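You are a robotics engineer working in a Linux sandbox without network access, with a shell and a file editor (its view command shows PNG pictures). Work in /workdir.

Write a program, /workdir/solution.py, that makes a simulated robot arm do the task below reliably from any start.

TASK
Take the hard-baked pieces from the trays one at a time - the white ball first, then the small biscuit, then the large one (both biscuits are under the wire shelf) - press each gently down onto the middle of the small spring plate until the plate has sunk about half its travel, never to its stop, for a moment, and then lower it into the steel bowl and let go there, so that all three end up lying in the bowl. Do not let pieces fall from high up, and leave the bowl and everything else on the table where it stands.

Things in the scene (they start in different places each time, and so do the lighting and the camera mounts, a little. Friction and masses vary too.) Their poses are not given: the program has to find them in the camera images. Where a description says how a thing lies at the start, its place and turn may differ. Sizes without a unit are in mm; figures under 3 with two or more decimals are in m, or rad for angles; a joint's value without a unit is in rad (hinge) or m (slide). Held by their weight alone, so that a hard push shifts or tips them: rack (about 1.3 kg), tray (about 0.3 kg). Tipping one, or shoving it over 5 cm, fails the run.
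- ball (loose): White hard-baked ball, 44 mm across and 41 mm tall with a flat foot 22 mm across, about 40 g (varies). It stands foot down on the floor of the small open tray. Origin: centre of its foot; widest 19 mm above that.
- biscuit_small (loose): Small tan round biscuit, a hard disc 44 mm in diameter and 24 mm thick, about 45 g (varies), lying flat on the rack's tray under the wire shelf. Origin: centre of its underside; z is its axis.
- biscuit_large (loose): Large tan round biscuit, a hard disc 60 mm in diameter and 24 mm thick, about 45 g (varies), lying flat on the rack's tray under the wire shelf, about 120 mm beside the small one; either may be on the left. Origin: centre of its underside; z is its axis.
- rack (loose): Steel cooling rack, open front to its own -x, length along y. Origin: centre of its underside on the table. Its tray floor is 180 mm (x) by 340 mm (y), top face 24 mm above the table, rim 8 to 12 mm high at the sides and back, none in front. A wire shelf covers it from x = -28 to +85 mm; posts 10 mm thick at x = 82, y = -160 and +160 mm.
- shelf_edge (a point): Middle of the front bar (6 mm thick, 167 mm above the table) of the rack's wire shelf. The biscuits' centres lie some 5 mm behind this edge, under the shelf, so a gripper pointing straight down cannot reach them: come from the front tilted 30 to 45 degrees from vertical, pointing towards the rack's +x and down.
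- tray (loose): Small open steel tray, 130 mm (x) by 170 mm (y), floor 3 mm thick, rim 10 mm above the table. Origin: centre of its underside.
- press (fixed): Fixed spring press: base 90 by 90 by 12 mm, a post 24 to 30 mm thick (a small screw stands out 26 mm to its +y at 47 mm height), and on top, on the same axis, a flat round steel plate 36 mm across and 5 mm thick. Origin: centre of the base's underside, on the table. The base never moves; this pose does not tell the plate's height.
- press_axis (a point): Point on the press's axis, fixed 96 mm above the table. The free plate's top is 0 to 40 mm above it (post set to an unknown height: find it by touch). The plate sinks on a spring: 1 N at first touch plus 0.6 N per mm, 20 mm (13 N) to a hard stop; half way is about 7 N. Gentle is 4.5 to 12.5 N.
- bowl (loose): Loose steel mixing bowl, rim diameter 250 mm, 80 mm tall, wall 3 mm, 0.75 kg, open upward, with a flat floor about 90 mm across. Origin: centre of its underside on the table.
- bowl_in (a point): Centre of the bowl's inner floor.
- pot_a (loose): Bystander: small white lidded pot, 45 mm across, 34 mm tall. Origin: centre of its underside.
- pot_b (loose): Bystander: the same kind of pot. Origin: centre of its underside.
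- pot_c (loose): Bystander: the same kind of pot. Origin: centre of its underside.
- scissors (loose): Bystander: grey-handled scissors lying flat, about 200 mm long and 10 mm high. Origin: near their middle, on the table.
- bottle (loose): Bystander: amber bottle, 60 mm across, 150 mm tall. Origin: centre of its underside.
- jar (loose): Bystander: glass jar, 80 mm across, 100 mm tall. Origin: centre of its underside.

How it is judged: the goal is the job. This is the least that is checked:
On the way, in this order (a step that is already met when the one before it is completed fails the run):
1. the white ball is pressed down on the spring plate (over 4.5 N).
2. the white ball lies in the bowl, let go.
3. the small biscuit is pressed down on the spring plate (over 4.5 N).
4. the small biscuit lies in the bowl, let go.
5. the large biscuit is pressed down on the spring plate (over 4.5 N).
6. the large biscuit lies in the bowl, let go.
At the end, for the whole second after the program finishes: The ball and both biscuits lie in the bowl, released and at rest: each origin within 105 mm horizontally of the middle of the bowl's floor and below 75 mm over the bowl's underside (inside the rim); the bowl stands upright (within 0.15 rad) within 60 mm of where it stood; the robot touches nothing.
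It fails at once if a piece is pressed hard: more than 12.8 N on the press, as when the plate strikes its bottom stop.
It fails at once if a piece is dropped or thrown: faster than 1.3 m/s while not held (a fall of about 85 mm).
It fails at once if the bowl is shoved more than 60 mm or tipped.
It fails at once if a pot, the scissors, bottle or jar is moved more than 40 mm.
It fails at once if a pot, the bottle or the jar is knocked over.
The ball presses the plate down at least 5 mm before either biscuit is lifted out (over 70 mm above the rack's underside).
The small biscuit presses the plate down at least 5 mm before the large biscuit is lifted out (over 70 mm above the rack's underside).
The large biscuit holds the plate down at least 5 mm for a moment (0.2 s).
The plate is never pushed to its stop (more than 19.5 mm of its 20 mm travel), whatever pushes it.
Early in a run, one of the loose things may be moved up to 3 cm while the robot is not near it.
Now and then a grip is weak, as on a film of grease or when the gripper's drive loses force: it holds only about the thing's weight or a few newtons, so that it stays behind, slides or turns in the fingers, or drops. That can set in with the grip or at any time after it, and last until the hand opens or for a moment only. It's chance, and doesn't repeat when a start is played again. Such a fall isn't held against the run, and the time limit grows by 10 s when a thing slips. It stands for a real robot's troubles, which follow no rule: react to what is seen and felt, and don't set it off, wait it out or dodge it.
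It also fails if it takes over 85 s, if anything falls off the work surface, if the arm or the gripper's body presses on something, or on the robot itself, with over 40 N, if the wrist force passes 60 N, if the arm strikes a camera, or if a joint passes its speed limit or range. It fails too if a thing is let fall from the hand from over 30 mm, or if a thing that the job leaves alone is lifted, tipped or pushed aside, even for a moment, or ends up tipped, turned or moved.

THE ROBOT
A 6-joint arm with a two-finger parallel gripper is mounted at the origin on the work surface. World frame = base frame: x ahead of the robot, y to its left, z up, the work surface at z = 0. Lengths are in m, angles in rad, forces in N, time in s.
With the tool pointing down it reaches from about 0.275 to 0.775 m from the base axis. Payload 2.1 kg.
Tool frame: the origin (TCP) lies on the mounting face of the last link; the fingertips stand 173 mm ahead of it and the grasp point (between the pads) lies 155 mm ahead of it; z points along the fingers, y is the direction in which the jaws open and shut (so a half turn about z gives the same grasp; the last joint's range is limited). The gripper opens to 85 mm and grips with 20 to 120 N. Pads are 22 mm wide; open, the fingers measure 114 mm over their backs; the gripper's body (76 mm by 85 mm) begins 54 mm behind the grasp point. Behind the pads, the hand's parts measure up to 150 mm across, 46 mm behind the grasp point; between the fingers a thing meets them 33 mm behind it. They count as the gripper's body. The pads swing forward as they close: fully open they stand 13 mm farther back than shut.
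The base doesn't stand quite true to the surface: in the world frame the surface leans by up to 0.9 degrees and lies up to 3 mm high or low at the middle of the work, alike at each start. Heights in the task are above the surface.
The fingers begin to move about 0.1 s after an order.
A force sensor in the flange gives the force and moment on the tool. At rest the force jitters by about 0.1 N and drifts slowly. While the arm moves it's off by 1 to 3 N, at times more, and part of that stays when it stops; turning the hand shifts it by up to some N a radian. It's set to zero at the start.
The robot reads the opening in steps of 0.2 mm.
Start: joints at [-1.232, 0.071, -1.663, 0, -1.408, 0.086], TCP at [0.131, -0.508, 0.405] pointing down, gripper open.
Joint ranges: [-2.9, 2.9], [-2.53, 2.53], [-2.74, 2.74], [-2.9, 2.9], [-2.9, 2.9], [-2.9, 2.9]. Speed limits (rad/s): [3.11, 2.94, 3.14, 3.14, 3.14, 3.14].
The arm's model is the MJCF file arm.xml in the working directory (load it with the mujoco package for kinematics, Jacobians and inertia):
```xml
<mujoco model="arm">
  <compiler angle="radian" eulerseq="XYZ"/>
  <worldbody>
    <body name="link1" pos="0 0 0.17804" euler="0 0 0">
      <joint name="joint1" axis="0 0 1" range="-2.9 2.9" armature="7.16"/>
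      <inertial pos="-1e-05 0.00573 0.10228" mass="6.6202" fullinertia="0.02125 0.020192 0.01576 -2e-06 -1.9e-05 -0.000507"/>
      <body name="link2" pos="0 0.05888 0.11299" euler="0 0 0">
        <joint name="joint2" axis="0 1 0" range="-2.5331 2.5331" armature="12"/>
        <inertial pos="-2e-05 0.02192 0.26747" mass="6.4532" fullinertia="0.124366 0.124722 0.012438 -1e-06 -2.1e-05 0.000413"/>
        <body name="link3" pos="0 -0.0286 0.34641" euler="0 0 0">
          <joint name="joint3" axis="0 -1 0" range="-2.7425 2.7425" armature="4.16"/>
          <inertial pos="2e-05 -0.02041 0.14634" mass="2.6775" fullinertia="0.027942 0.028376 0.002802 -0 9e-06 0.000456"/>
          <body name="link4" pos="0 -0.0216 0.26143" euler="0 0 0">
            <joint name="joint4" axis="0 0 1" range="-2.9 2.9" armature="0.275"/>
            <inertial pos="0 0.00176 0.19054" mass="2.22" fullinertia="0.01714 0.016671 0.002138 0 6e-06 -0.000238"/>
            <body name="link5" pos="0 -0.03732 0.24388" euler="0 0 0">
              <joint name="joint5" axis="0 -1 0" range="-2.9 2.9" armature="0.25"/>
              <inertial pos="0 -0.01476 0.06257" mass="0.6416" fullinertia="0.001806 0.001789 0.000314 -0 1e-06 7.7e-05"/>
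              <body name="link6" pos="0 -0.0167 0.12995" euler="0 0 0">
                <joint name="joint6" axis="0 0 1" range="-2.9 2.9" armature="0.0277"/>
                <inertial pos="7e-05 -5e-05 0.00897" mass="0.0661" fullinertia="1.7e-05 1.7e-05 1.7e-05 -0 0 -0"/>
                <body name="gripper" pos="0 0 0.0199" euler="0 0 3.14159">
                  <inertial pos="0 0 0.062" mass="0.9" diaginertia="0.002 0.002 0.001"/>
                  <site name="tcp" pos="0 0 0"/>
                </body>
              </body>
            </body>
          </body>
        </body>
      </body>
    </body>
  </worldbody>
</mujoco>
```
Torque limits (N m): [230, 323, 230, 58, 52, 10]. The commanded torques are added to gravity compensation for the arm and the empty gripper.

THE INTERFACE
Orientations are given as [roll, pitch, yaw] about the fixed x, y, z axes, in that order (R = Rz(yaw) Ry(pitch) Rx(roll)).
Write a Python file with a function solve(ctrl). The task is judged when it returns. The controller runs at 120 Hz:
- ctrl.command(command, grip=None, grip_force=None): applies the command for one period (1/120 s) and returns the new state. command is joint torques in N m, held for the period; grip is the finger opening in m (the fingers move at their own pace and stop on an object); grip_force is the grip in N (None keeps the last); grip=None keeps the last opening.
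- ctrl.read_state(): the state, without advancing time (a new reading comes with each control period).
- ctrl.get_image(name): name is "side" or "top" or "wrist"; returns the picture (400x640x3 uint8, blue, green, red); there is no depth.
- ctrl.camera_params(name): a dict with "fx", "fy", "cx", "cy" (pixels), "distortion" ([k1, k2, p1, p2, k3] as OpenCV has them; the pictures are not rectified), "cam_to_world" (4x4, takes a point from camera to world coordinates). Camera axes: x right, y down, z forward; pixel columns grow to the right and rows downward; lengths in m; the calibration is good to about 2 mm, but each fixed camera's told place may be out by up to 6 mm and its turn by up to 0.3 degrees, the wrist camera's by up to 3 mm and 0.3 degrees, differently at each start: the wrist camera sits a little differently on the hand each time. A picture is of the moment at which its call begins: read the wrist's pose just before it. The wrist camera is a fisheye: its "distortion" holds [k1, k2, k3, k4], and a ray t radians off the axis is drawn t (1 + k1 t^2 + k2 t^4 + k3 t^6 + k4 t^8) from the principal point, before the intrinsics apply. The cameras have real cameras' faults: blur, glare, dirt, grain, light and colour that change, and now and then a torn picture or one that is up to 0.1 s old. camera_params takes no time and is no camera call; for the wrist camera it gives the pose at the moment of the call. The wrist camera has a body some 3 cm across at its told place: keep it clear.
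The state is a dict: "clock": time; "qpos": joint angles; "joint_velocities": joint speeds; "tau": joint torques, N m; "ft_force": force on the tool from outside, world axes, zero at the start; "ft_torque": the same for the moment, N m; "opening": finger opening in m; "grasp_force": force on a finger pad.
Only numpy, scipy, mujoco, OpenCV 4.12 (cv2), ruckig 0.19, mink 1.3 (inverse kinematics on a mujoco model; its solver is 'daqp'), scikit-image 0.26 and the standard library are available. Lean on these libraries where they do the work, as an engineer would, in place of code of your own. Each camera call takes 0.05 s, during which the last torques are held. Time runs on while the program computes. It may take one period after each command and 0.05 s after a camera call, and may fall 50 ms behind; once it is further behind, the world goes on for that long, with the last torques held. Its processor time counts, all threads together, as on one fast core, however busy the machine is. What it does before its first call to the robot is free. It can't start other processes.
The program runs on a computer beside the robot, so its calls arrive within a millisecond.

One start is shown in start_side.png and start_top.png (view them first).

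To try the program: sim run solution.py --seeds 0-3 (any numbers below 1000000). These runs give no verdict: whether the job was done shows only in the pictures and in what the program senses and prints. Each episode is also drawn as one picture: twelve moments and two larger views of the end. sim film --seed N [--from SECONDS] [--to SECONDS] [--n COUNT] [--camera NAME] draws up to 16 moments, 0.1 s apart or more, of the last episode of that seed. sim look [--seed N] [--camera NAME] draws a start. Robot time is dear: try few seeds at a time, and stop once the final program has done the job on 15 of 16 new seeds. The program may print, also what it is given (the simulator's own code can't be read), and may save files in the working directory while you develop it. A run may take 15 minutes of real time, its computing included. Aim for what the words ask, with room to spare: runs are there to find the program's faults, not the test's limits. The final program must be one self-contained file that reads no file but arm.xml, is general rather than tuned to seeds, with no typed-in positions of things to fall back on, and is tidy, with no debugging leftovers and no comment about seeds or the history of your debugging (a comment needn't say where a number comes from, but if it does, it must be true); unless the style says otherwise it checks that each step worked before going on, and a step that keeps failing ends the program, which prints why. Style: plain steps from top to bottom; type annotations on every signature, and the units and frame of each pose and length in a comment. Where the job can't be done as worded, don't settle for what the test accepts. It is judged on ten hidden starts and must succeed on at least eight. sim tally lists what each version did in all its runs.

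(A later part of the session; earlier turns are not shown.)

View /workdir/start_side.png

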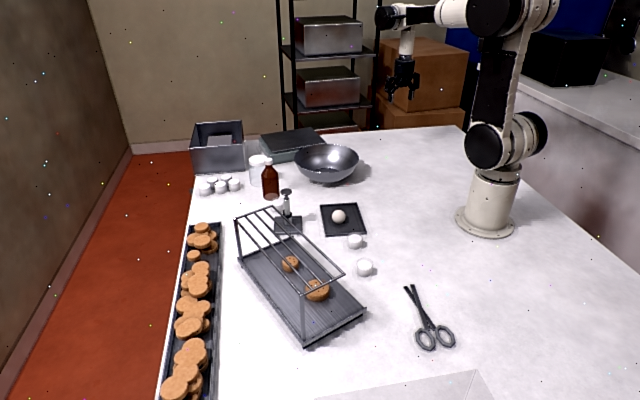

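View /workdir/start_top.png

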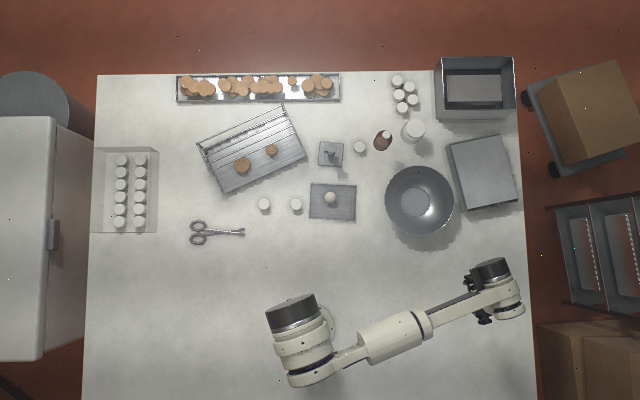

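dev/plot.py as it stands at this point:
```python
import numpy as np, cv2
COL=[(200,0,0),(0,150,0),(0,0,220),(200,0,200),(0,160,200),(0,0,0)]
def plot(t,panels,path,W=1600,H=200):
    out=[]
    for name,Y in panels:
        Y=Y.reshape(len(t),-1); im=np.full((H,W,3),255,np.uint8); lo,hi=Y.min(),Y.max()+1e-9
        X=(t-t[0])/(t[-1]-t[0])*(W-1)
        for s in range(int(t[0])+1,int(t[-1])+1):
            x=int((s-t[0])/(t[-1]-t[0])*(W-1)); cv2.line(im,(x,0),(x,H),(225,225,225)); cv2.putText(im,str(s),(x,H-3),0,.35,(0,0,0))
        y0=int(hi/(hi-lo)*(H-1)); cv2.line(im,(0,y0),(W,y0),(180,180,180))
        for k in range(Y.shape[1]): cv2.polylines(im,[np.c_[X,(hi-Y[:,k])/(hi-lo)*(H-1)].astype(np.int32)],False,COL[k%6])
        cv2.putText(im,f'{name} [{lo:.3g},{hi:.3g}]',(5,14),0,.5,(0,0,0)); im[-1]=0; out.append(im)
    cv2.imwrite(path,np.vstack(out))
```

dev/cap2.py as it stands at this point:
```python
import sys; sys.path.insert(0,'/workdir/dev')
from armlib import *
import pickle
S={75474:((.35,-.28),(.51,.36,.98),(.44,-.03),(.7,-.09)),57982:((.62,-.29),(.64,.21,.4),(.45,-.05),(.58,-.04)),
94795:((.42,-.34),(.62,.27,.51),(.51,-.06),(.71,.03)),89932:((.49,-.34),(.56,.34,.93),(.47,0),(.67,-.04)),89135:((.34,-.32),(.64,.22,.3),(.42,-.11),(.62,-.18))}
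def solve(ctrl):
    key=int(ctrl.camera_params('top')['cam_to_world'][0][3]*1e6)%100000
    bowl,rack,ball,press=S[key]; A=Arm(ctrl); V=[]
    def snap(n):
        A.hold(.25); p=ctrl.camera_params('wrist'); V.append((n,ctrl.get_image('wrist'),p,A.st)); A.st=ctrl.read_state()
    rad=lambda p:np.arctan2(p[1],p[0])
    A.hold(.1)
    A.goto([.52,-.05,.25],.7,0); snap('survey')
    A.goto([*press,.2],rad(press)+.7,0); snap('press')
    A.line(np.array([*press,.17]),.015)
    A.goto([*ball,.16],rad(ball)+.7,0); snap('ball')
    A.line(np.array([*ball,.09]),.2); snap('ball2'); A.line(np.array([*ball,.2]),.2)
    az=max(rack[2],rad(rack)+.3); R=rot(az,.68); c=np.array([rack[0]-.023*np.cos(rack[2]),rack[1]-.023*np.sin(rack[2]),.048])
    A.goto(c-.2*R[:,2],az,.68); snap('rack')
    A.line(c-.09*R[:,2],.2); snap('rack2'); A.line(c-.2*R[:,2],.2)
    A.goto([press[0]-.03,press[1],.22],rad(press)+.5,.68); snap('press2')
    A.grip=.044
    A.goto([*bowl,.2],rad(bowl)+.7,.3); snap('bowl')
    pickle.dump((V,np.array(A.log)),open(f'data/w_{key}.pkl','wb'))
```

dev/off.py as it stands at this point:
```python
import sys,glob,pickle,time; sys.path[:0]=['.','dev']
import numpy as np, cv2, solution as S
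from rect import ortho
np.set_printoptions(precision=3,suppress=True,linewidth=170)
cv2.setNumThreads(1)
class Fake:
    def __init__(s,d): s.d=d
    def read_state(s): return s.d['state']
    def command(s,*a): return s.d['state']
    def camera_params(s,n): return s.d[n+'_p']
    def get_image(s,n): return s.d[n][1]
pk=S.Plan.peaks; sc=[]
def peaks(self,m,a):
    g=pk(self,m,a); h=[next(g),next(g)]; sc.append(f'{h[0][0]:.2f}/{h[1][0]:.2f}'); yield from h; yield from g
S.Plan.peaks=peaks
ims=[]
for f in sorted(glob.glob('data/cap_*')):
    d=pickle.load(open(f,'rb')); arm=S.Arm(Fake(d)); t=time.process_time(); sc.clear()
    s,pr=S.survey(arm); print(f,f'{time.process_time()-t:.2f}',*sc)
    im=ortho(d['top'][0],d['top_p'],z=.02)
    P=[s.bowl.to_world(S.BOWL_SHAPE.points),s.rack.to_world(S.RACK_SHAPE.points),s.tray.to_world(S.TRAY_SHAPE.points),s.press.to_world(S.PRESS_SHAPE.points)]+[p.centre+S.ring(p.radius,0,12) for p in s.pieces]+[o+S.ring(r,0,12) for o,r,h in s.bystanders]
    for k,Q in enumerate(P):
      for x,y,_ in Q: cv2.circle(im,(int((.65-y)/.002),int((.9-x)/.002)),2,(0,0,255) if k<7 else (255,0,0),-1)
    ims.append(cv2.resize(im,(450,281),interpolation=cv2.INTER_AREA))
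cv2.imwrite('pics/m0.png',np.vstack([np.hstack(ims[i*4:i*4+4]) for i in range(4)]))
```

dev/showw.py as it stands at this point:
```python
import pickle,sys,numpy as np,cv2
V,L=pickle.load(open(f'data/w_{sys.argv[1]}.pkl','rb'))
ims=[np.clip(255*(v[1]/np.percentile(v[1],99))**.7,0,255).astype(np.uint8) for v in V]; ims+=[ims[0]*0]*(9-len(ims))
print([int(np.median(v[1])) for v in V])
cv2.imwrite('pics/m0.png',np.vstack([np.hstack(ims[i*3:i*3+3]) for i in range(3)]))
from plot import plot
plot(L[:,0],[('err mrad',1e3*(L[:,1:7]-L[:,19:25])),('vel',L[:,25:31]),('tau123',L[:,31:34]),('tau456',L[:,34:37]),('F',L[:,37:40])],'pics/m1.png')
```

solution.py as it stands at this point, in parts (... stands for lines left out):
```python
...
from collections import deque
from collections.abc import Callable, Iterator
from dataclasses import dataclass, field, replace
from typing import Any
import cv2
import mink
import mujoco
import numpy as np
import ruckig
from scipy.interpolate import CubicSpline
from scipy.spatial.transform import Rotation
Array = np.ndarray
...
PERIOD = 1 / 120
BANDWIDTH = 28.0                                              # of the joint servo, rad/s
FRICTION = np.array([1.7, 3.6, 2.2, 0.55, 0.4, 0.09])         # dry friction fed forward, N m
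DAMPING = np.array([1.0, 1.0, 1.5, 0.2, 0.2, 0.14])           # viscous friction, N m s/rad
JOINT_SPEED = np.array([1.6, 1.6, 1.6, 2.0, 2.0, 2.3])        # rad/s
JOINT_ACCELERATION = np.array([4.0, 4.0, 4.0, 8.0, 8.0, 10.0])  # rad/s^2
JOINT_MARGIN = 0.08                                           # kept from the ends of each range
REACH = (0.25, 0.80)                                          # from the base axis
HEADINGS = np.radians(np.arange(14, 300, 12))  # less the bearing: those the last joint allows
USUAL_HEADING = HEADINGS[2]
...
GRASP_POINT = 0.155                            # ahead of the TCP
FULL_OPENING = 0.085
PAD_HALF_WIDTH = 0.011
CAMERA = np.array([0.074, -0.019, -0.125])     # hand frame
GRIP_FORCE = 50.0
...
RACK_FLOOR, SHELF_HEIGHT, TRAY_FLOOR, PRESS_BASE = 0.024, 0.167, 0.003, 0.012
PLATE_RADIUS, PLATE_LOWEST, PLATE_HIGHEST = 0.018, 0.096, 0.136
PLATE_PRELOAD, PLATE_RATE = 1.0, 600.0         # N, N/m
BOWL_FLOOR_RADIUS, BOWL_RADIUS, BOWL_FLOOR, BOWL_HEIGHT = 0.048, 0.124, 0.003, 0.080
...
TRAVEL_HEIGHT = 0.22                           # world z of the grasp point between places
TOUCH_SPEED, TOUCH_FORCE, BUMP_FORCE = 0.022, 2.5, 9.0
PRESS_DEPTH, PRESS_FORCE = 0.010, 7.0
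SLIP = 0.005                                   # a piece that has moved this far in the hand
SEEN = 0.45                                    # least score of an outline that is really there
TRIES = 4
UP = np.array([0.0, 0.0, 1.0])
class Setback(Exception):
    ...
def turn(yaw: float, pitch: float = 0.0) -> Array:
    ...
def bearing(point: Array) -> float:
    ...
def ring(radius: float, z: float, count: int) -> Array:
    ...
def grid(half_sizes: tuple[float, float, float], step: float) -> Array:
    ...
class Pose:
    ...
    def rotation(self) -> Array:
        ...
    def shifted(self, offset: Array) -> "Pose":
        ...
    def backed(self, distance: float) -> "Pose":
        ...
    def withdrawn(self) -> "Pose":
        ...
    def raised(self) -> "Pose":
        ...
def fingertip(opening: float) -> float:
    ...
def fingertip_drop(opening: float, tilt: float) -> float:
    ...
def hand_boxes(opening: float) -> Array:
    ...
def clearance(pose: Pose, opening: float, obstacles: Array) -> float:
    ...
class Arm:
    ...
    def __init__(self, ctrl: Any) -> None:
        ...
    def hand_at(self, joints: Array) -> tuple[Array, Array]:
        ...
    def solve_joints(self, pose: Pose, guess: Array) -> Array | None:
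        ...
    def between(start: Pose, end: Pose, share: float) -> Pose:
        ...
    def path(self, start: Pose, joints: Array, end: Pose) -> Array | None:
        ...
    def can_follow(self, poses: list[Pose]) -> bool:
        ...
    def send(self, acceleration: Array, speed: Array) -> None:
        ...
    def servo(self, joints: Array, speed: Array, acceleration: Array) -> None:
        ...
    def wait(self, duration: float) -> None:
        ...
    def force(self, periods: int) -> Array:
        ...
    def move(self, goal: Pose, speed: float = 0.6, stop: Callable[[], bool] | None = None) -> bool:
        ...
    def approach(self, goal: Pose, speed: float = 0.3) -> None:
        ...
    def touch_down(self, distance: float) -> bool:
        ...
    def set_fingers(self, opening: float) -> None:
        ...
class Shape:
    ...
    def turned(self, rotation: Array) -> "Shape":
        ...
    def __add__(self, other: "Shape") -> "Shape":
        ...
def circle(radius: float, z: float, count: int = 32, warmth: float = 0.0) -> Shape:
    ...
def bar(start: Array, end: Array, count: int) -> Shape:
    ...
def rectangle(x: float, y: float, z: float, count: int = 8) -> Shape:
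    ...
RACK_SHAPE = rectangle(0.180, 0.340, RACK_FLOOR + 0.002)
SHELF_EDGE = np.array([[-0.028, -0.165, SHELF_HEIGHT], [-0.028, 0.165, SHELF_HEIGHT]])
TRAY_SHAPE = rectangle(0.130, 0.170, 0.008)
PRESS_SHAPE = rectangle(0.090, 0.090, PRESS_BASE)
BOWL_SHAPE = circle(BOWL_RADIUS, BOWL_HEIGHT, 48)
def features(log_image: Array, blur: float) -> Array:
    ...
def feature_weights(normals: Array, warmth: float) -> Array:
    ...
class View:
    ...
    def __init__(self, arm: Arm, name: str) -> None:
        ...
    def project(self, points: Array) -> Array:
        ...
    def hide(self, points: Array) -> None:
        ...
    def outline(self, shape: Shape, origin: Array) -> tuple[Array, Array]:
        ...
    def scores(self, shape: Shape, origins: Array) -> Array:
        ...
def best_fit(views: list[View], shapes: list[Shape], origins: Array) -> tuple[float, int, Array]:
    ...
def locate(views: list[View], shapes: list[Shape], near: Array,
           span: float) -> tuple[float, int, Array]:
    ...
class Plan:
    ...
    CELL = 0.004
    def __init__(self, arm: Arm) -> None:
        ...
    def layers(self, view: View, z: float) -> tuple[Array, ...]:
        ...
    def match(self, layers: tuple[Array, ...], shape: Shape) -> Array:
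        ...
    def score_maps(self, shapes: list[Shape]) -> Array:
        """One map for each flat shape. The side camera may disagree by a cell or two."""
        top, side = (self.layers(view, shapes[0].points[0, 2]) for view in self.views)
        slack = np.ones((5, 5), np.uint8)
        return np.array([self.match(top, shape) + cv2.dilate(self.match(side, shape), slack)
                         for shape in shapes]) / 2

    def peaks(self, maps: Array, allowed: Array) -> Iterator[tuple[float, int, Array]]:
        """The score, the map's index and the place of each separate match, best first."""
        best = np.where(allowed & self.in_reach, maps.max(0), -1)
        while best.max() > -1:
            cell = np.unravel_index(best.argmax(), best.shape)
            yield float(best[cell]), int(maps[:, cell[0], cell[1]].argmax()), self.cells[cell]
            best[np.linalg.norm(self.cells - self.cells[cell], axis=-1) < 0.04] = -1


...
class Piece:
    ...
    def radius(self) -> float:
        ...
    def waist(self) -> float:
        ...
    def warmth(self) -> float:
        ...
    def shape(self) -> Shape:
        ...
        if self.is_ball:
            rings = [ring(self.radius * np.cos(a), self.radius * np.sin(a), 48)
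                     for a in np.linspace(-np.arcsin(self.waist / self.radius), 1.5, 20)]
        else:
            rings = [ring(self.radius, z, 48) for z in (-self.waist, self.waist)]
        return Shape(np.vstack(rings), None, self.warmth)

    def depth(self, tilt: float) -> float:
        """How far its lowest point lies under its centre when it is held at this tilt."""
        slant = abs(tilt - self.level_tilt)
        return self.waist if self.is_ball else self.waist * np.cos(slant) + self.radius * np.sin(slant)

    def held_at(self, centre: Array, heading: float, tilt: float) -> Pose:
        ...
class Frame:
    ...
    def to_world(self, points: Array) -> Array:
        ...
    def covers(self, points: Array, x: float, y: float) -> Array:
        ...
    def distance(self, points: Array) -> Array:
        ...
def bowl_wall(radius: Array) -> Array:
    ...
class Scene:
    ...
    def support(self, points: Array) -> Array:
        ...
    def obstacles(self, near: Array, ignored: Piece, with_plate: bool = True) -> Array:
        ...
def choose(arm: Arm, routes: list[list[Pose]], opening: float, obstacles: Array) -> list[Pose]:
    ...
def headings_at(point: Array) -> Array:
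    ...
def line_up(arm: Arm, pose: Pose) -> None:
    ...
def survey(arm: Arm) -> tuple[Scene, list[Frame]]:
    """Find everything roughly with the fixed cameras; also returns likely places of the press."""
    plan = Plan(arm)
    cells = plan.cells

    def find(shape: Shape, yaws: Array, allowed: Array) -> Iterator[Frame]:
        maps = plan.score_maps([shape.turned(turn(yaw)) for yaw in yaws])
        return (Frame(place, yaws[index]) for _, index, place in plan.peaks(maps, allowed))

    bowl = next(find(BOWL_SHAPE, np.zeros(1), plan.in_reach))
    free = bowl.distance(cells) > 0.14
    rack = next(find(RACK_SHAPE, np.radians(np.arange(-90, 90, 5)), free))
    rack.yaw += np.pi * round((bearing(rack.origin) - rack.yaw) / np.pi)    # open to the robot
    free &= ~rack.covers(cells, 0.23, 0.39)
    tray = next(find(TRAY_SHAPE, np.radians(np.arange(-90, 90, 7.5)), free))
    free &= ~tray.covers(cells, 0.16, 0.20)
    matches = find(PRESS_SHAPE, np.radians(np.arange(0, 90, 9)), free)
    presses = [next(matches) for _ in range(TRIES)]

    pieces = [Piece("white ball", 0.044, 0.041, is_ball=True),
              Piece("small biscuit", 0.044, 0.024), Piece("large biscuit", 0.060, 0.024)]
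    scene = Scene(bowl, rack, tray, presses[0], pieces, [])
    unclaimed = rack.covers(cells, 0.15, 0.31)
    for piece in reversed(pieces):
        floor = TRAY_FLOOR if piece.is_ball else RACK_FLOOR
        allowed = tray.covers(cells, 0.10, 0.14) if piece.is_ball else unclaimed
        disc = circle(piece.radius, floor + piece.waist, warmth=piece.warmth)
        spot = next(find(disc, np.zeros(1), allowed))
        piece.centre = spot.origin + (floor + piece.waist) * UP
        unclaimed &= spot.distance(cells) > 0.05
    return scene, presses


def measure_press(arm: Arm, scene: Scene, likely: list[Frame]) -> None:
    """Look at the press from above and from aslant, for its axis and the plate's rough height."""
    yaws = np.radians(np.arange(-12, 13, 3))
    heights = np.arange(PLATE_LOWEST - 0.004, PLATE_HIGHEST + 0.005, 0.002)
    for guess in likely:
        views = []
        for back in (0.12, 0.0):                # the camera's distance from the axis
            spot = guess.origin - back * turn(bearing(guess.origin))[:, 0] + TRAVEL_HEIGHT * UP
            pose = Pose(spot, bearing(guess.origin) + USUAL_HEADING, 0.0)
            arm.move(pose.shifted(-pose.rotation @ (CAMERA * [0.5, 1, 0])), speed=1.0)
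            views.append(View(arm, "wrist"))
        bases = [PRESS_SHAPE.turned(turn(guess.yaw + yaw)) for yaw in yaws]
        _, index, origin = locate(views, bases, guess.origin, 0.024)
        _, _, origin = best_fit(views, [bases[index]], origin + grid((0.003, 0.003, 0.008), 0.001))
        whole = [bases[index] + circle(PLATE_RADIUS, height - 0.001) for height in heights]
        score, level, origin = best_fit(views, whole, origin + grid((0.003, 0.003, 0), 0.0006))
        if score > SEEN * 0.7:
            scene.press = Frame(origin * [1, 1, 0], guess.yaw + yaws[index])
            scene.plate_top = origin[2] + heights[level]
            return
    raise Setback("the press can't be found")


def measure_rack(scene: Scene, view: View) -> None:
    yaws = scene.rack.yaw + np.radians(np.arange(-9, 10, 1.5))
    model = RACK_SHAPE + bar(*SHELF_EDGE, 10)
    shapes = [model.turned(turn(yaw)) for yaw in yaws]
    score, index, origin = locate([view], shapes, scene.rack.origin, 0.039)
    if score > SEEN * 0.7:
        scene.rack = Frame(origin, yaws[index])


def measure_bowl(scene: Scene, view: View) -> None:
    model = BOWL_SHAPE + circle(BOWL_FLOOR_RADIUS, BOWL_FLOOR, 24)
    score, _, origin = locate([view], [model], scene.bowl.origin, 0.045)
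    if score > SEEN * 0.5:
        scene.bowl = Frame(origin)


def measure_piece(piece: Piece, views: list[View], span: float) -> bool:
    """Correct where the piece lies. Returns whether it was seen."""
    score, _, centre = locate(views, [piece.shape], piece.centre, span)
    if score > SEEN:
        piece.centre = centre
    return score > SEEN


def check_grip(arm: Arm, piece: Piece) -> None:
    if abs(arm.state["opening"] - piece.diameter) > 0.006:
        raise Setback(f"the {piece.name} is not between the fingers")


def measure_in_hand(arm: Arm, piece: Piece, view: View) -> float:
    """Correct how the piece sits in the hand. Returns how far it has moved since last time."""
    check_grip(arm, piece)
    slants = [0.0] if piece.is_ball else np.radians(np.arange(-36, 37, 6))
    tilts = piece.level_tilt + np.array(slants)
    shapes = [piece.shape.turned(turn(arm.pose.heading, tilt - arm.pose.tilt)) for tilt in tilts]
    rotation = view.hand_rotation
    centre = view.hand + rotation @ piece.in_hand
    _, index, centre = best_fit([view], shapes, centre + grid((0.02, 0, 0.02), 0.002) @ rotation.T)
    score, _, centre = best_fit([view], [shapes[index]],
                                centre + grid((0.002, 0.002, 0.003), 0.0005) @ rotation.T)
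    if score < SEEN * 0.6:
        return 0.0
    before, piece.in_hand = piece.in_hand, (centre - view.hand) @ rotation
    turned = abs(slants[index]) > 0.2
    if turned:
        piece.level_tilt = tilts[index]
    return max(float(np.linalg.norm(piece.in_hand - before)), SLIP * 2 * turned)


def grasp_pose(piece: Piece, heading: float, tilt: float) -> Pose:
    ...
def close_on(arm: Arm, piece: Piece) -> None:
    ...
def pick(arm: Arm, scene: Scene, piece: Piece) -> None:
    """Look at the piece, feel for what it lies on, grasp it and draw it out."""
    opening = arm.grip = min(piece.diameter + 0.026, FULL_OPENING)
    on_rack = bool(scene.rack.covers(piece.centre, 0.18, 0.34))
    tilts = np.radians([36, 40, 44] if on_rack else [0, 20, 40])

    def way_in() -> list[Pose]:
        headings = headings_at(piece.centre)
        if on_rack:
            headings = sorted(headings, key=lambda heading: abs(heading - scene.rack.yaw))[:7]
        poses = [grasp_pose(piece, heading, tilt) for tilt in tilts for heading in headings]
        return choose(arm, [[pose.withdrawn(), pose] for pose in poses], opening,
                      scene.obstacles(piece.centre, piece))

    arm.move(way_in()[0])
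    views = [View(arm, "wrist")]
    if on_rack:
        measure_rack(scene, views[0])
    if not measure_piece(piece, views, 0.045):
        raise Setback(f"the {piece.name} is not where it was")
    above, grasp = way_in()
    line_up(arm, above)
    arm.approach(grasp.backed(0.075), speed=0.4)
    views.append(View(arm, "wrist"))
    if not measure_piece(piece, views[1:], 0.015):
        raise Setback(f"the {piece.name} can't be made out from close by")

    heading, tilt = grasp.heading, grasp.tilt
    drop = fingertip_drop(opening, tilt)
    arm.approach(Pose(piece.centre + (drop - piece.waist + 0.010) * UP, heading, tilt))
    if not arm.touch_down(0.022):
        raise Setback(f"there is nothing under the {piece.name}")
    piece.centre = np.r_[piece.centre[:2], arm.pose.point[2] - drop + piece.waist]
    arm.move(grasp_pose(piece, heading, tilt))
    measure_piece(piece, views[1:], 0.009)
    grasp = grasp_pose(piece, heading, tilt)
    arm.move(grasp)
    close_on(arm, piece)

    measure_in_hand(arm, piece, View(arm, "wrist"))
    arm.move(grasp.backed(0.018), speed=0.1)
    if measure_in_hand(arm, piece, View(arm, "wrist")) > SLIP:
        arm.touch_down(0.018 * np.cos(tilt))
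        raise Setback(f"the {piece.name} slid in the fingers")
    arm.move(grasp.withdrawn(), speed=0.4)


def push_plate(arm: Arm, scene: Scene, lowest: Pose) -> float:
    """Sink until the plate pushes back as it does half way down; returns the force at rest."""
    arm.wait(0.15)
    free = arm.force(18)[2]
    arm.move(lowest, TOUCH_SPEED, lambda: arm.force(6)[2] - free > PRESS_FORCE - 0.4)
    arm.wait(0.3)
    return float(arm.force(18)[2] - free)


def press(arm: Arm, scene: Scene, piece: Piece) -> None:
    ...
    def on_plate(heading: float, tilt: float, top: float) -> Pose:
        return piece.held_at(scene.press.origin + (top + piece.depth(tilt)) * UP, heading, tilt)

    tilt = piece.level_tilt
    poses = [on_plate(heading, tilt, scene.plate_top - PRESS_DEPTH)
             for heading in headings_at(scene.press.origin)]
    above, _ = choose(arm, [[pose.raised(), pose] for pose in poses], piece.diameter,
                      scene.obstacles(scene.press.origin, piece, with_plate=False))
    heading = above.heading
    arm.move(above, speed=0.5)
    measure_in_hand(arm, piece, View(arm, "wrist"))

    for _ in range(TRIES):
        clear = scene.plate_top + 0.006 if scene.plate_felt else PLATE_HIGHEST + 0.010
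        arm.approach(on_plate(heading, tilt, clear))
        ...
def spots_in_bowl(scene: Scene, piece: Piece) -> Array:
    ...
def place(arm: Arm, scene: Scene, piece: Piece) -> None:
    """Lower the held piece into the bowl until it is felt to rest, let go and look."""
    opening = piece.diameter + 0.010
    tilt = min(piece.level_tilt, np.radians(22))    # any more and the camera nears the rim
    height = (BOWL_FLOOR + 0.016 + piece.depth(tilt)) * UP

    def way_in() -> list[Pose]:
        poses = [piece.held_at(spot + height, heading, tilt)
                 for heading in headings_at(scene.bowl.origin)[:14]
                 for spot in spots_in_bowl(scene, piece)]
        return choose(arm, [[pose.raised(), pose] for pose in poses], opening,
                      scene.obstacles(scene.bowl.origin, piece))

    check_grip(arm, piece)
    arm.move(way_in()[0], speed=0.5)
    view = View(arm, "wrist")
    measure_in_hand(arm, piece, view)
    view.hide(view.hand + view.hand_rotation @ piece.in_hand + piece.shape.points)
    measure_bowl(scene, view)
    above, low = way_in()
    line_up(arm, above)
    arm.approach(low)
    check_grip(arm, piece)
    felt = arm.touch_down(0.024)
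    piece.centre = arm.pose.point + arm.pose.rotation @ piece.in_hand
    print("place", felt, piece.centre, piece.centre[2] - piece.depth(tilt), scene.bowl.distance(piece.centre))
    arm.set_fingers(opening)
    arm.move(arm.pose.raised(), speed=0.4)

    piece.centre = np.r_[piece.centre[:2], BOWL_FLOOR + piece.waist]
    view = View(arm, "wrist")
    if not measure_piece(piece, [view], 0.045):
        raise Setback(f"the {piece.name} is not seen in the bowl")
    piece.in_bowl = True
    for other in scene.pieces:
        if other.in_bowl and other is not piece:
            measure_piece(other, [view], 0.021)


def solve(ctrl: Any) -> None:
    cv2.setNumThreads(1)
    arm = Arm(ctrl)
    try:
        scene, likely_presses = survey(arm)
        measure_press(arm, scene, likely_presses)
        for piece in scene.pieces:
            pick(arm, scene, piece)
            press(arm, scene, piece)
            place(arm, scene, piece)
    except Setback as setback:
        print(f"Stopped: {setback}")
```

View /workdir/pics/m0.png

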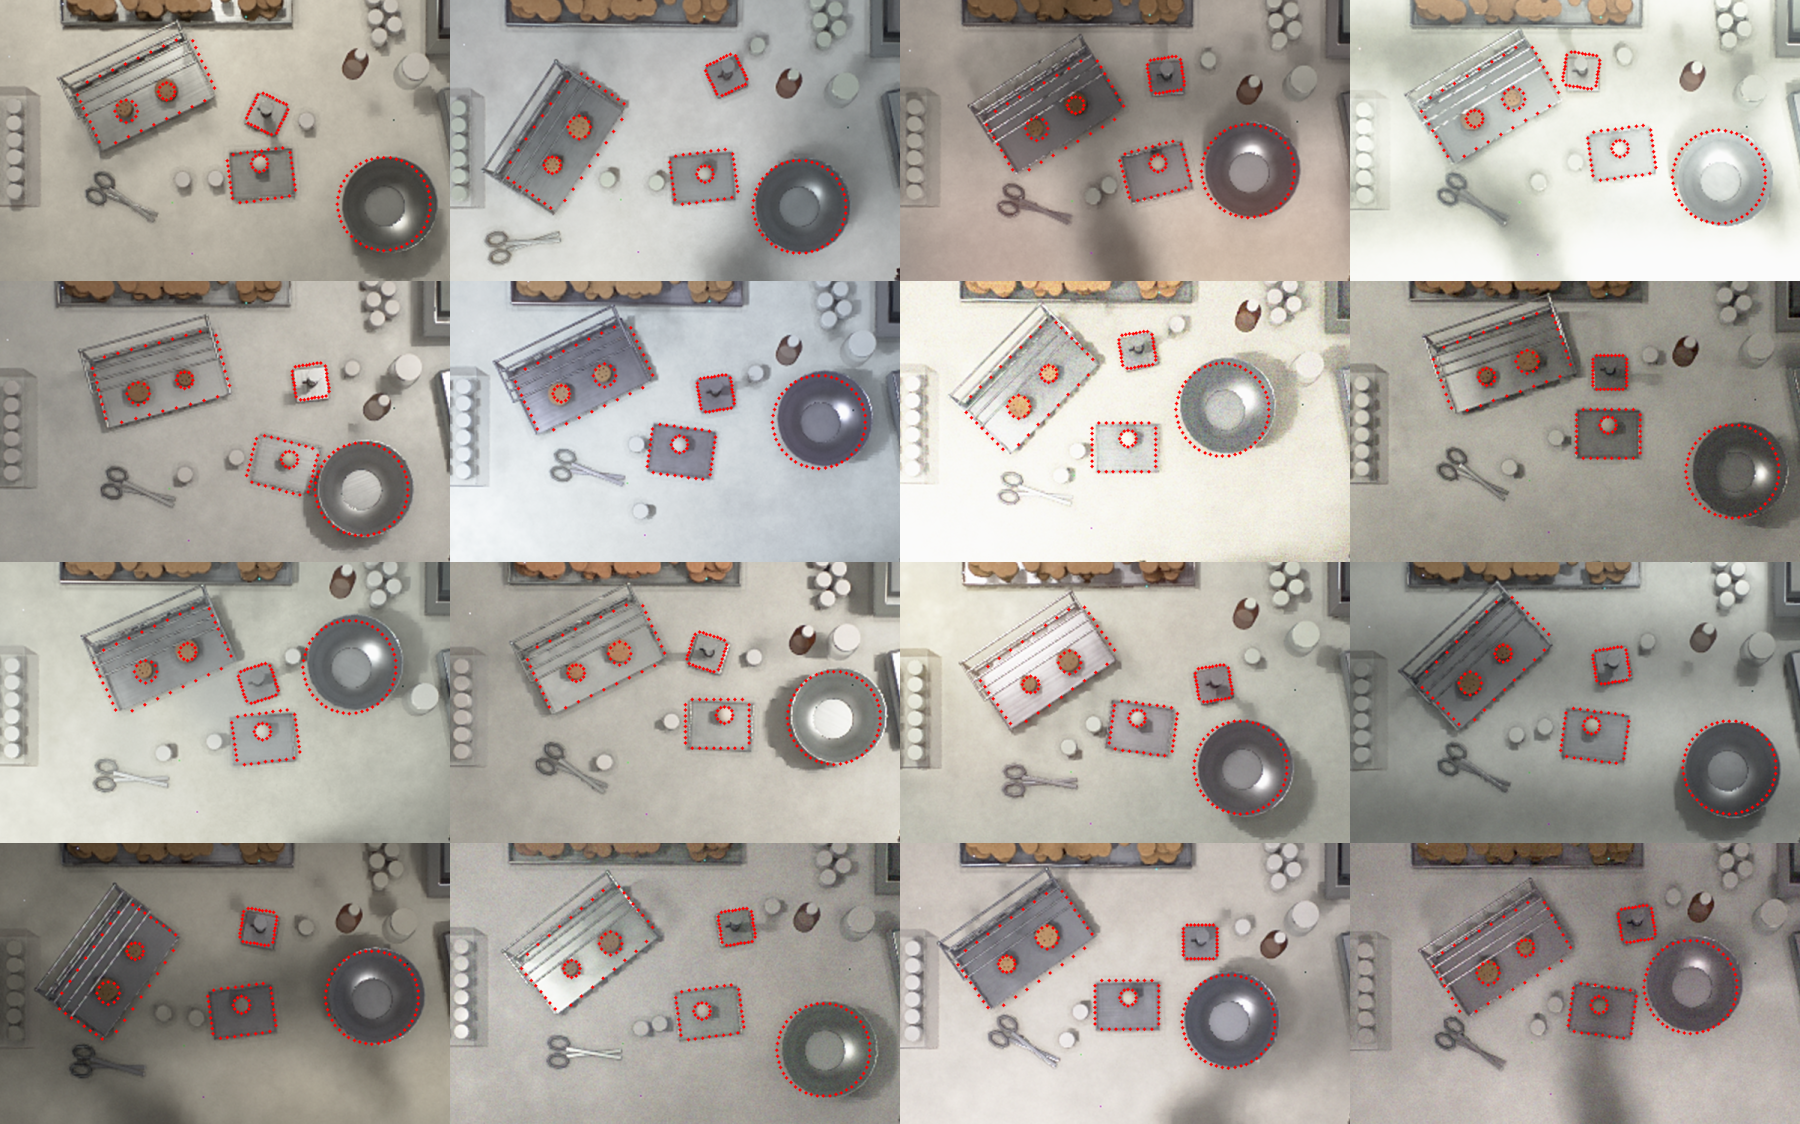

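```bash
cd /workdir; python - <<'E'
s=open('solution.py').read()
a=s.index("    unclaimed = rack.covers(cells, 0.15"); b=s.index("def measure_press")
s=s[:a]+'''    ball, small, large = pieces
    ball.centre = next(find(ball.disc(TRAY_FLOOR), np.zeros(1), tray.covers(cells, 0.10, 0.14))).origin
    ball.centre = ball.centre + (TRAY_FLOOR + ball.waist) * UP
    matches = find(large.disc(RACK_FLOOR), np.zeros(1), rack.covers(cells, 0.15, 0.31))
    centres = [next(matches).origin + (RACK_FLOOR + large.waist) * UP for _ in range(2)]
    small.centre, large.centre = sorted(centres, key=plan.tan_share)
    return scene, presses


'''+s[b:]
s=s.replace('''    def depth(self, tilt''','''    def disc(self, floor: float) -> Shape:
        """Its outline from far above when it lies at this height."""
        return circle(self.radius, floor + self.waist, warmth=self.warmth)

    def depth(self, tilt''')
s=s.replace('''    def peaks(self''','''    def tan_share(self, centre: Array) -> float:
        """How much of the top picture round a biscuit at this world point has its colour."""
        offsets, top = grid((0.045, 0.045, 0), 0.003), self.views[0]
        colours = cv2.remap(top.log_image, top.project(centre + offsets[None]), None,
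                            cv2.INTER_LINEAR)[0]
        warmth = colours[:, 2] - colours[:, 0]
        return float(np.mean(warmth > np.mean(np.percentile(warmth, [20, 95]))))

    def peaks(self''')
s=s.replace("self.cells[cell], axis=-1) < 0.04]","self.cells[cell], axis=-1) < 0.05]")
open('solution.py','w').write(s)
E
cat > dev/rec.py <<'E'
import sys; sys.path[:0]=['/workdir','/workdir/dev']
import numpy as np, pickle, traceback, os
import solution as S
np.set_printoptions(precision=4,suppress=True,linewidth=170)
class Rec:
    def __init__(s,c): s.c=c; s.log=[]; s.imgs=[]; s.t=0; s.arm=None
    def read_state(s): return s.c.read_state()
    def camera_params(s,n): return s.c.camera_params(n)
    def get_image(s,n):
        im=s.c.get_image(n); s.imgs.append(im); return im
    def command(s,tau,g,f):
        st=s.c.command(tau,g,f); s.t=st['clock']; s.log.append((st,s.arm.joints,g)); return st
def solve(ctrl, hook=None):
    key=int(ctrl.camera_params('top')['cam_to_world'][0][3]*1e6)%100000
    R=Rec(ctrl); views=[]; fits=[]; ev=[]
    ai=S.Arm.__init__
    def ainit(self,c): R.arm=self; ai(self,c)
    S.Arm.__init__=ainit
    vi=S.View.__init__
    def vinit(self,arm,name,*a,**k):
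        vi(self,arm,name,*a,**k); self.idx=len(views); views.append(dict(name=name,img=R.imgs[-1],params=self.params,state=arm.state,t=R.t))
    S.View.__init__=vinit
    bf=S.best_fit
    def best_fit(vs,shapes,origins):
        r=bf(vs,shapes,origins); f=sys._getframe(1)
        if f.f_code.co_name=='locate': f=f.f_back
        sh=shapes[r[1]]
        fits.append(dict(views=[v.idx for v in vs],shape=(sh.points,sh.tangents,sh.warmth),origin=r[2],score=r[0],by=f.f_code.co_name,call=len(ev))); return r
    S.best_fit=best_fit
    def wrap(n,extra=lambda a,r:''):
        if not hasattr(S,n): return
        f=getattr(S,n)
        def g(*a,**k):
            t=R.t
            try: r=f(*a,**k)
            except S.Setback as e: ev.append(f'{t:5.1f}-{R.t:5.1f} {n} SETBACK {e}'); raise
            ev.append(f'{t:5.1f}-{R.t:5.1f} {n} {extra(a,r)}'); return r
        setattr(S,n,g)
    mm=lambda x:np.round(np.asarray(x)*1e3,1)
    sc=lambda:f"s={fits[-1]['score']:.2f}"
    for n in('survey','pick','press','place','search','regrip','back_out'): wrap(n)
    wrap('close_on',lambda a,r:f"{mm(a[0].state['opening'])} {a[0].state['grasp_force']:.0f}N centre {mm(a[1].centre)} exp {mm(a[1].in_hand)}")
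    wrap('push_plate',lambda a,r:f"F={r} top={mm(a[1].plate_top)}")
    wrap('measure_press',lambda a,r:f"{sc()} {mm(a[1].press.origin)} top {mm(a[1].plate_top)} z {mm(fits[-1]['origin'][2])}")
    wrap('measure_rack',lambda a,r:f"{sc()} {mm(a[0].rack.origin)} {np.degrees(a[0].rack.yaw):.0f}")
    wrap('measure_bowl',lambda a,r:f"{sc()} {mm(a[0].bowl.origin)}")
    wrap('measure_piece',lambda a,r:f"{sc()} {a[0].name} {mm(a[0].centre)}")
    wrap('measure_in_hand',lambda a,r:f"{sc()} {mm(a[1].in_hand)} tilt {np.degrees(a[1].level_tilt):.0f} moved {mm(r)} open {mm(a[0].state['opening'])} {a[0].state['grasp_force']:.0f}N")
    wrap('choose',lambda a,r:f"head {np.degrees(r[-1].heading):.0f} rel {np.degrees(r[-1].heading-S.bearing(r[-1].point)):.0f} tilt {np.degrees(r[-1].tilt):.0f} gap {mm(S.clearance(r[-1],a[2],a[3]))}")
    if hook: hook(S,R,ev)
    try: S.solve(R)
    except Exception: traceback.print_exc(file=sys.stdout)
    L=np.array([np.r_[st['clock'],q,st['qpos'],st['ft_force'],st['opening'],st['grasp_force'],g,st['ft_torque']] for st,q,g in R.log])
    pickle.dump(dict(views=views,fits=fits,ev=ev,L=L),open(f'data/run_{key}.pkl','wb'))
    print('key',key,'end',R.t,'|',' ; '.join(e for e in ev if 'SETBACK' in e))
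E
cat > dev/show.py <<'E'
import sys,pickle; sys.path[:0]=['.','dev']
import numpy as np, cv2, solution as S
from plot import plot
class Fake:
    def __init__(s,v): s.v=v
    def read_state(s): return s.v['state']
    def command(s,*a): return s.v['state']
    def camera_params(s,n): return s.v['params']
    def get_image(s,n): return s.v['img']
def view(v): 
    a=S.Arm(Fake(v)); a.wait=lambda t:None; return S.View(a,v['name'])
def load(k): return pickle.load(open(f'data/run_{k}.pkl','rb'))
if __name__=='__main__':
    D=load(sys.argv[1]); t0,t1=(map(float,sys.argv[2:4]) if len(sys.argv)>2 else (0,200))
    print('\n'.join(e for e in D['ev'] if t0<=float(e[6:11])<=t1))
    last={}
    for f in D['fits']: last[f['call']]=f
    ims=[]
    for i,v in enumerate(D['views']):
        if v['name']!='wrist' or not t0<=v['t']<=t1: continue
        V=view(v); im=v['img'].copy()
        for f in last.values():
            if i in f['views']:
                p,_=V.outline(S.Shape(*f['shape']),f['origin'])
                for u in V.project(p+f['origin']): cv2.circle(im,tuple((u*16).astype(int).tolist()),18,(0,200,0),-1,cv2.LINE_AA,4)
        im=im[20:370,130:530].copy(); cv2.putText(im,f"{i} t={v['t']:.1f}",(5,15),0,.5,(0,0,255)); ims.append(im)
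    ims=ims[:20]; ims+=[ims[0]*0]*(-len(ims)%5)
    cv2.imwrite('pics/m0.png',np.vstack([np.hstack(ims[i:i+5]) for i in range(0,len(ims),5)]))
    L=D['L']; L=L[(L[:,0]>=t0)&(L[:,0]<=t1)]; a=S.Arm(Fake(D['views'][0]))
    P=np.array([a.hand_at(q)[0] for q in L[:,7:13]]); Q=np.array([a.hand_at(q)[0] for q in L[:,1:7]])
    plot(L[:,0],[('z',P[:,2]),('err mm',1e3*(P-Q)),('F',L[:,13:16]),('open',L[:,[16,18]]),('grip',L[:,17])],'pics/m1.png')
E
OMP_NUM_THREADS=1 python dev/off.py | head -3; sim run dev/rec.py --seeds 0; python dev/show.py 75474
```

```text
data/cap_54768.pkl 1.15 0.73/0.43 0.76/0.38 0.77/0.39 0.62/0.41 0.34/0.18 0.72/0.69
data/cap_57982.pkl 1.09 0.91/0.41 0.78/0.57 0.80/0.42 0.70/0.43 0.50/0.24 0.76/0.75
data/cap_59040.pkl 0.96 0.73/0.38 0.67/0.46 0.82/0.40 0.52/0.43 0.46/0.22 0.72/0.71
seed 0: ran (22.04 s, 0.63 s of it while the program computed)
  peaks (forces smoothed over 0.04 s; joint_speed as a share of its limit): {'wrist_N': 9.28, 'joint_speed': 0.71}
  printed:
    press 5.480556934005614 False 0.11300000000000002 0.10896759489000939
    press 6.672845455948598 False 0.10896759489000939 0.10940200839397071
    place True [ 0.6543 -0.2808  0.0208] 0.0017796733372330426 0.033
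    Stopped: the white ball is not seen in the bowl
    key 75474 end 20.6917 |  16.3- 20.7 place SETBACK the white ball is not seen in the bowl
seed 0 drawn, picture: /workdir/pics/film_18_0.png
1 run
  0.0-  0.4 survey 
  0.4-  3.6 measure_press s=0.50 [575.4 -35.8   0. ] top 113.0 z 1.0
  3.6-  3.6 choose head 19 rel 26 tilt 0 gap 27.1
  4.6-  4.6 measure_piece s=0.65 white ball [446.8 -52.6  22. ]
  4.6-  4.6 choose head 31 rel 38 tilt 0 gap 20.3
  5.9-  5.9 measure_piece s=0.56 white ball [446.2 -52.   22. ]
  7.4-  7.4 measure_piece s=0.56 white ball [446.2 -52.   23. ]
  7.6-  8.1 close_on 41.4 50N centre [446.2 -52.   23. ] exp [-0.   0.   2.5]
  8.2-  8.2 measure_in_hand s=0.50 [-1.5  2.   5.5] tilt 0 moved 3.9 open 41.4 50N
  8.8-  8.8 measure_in_hand s=0.47 [-1.   2.5  5. ] tilt 0 moved 0.9 open 41.4 51N
  3.6-  9.6 pick 
  9.6-  9.6 choose head 34 rel 38 tilt 0 gap 90.5
 10.5- 10.5 measure_in_hand s=0.39 [-2.5  2.5  9.5] tilt 0 moved 4.7 open 41.4 51N
 11.0- 13.8 push_plate F=5.480556934005614 top=113.0
 13.9- 13.9 measure_in_hand s=0.41 [-1.5  2.5  6. ] tilt 0 moved 3.6 open 41.4 51N
 14.3- 15.5 push_plate F=6.672845455948598 top=109.0
 15.6- 15.6 measure_in_hand s=0.41 [-1.5  2.5  6. ] tilt 0 moved 0.0 open 41.4 51N
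  9.6- 16.3 press 
 16.3- 16.3 choose head 13 rel 37 tilt 0 gap 17.6
 17.4- 17.4 measure_in_hand s=0.51 [-0.   2.5  4.5] tilt 0 moved 2.1 open 41.4 51N
 17.4- 17.4 measure_bowl s=0.53 [ 622.4 -289.4    0. ]
 17.4- 17.4 choose head 13 rel 36 tilt 0 gap 16.1
 20.7- 20.7 measure_piece s=0.13 white ball [ 654.3 -280.8   22. ]
 16.3- 20.7 place SETBACK the white ball is not seen in the bowl
```

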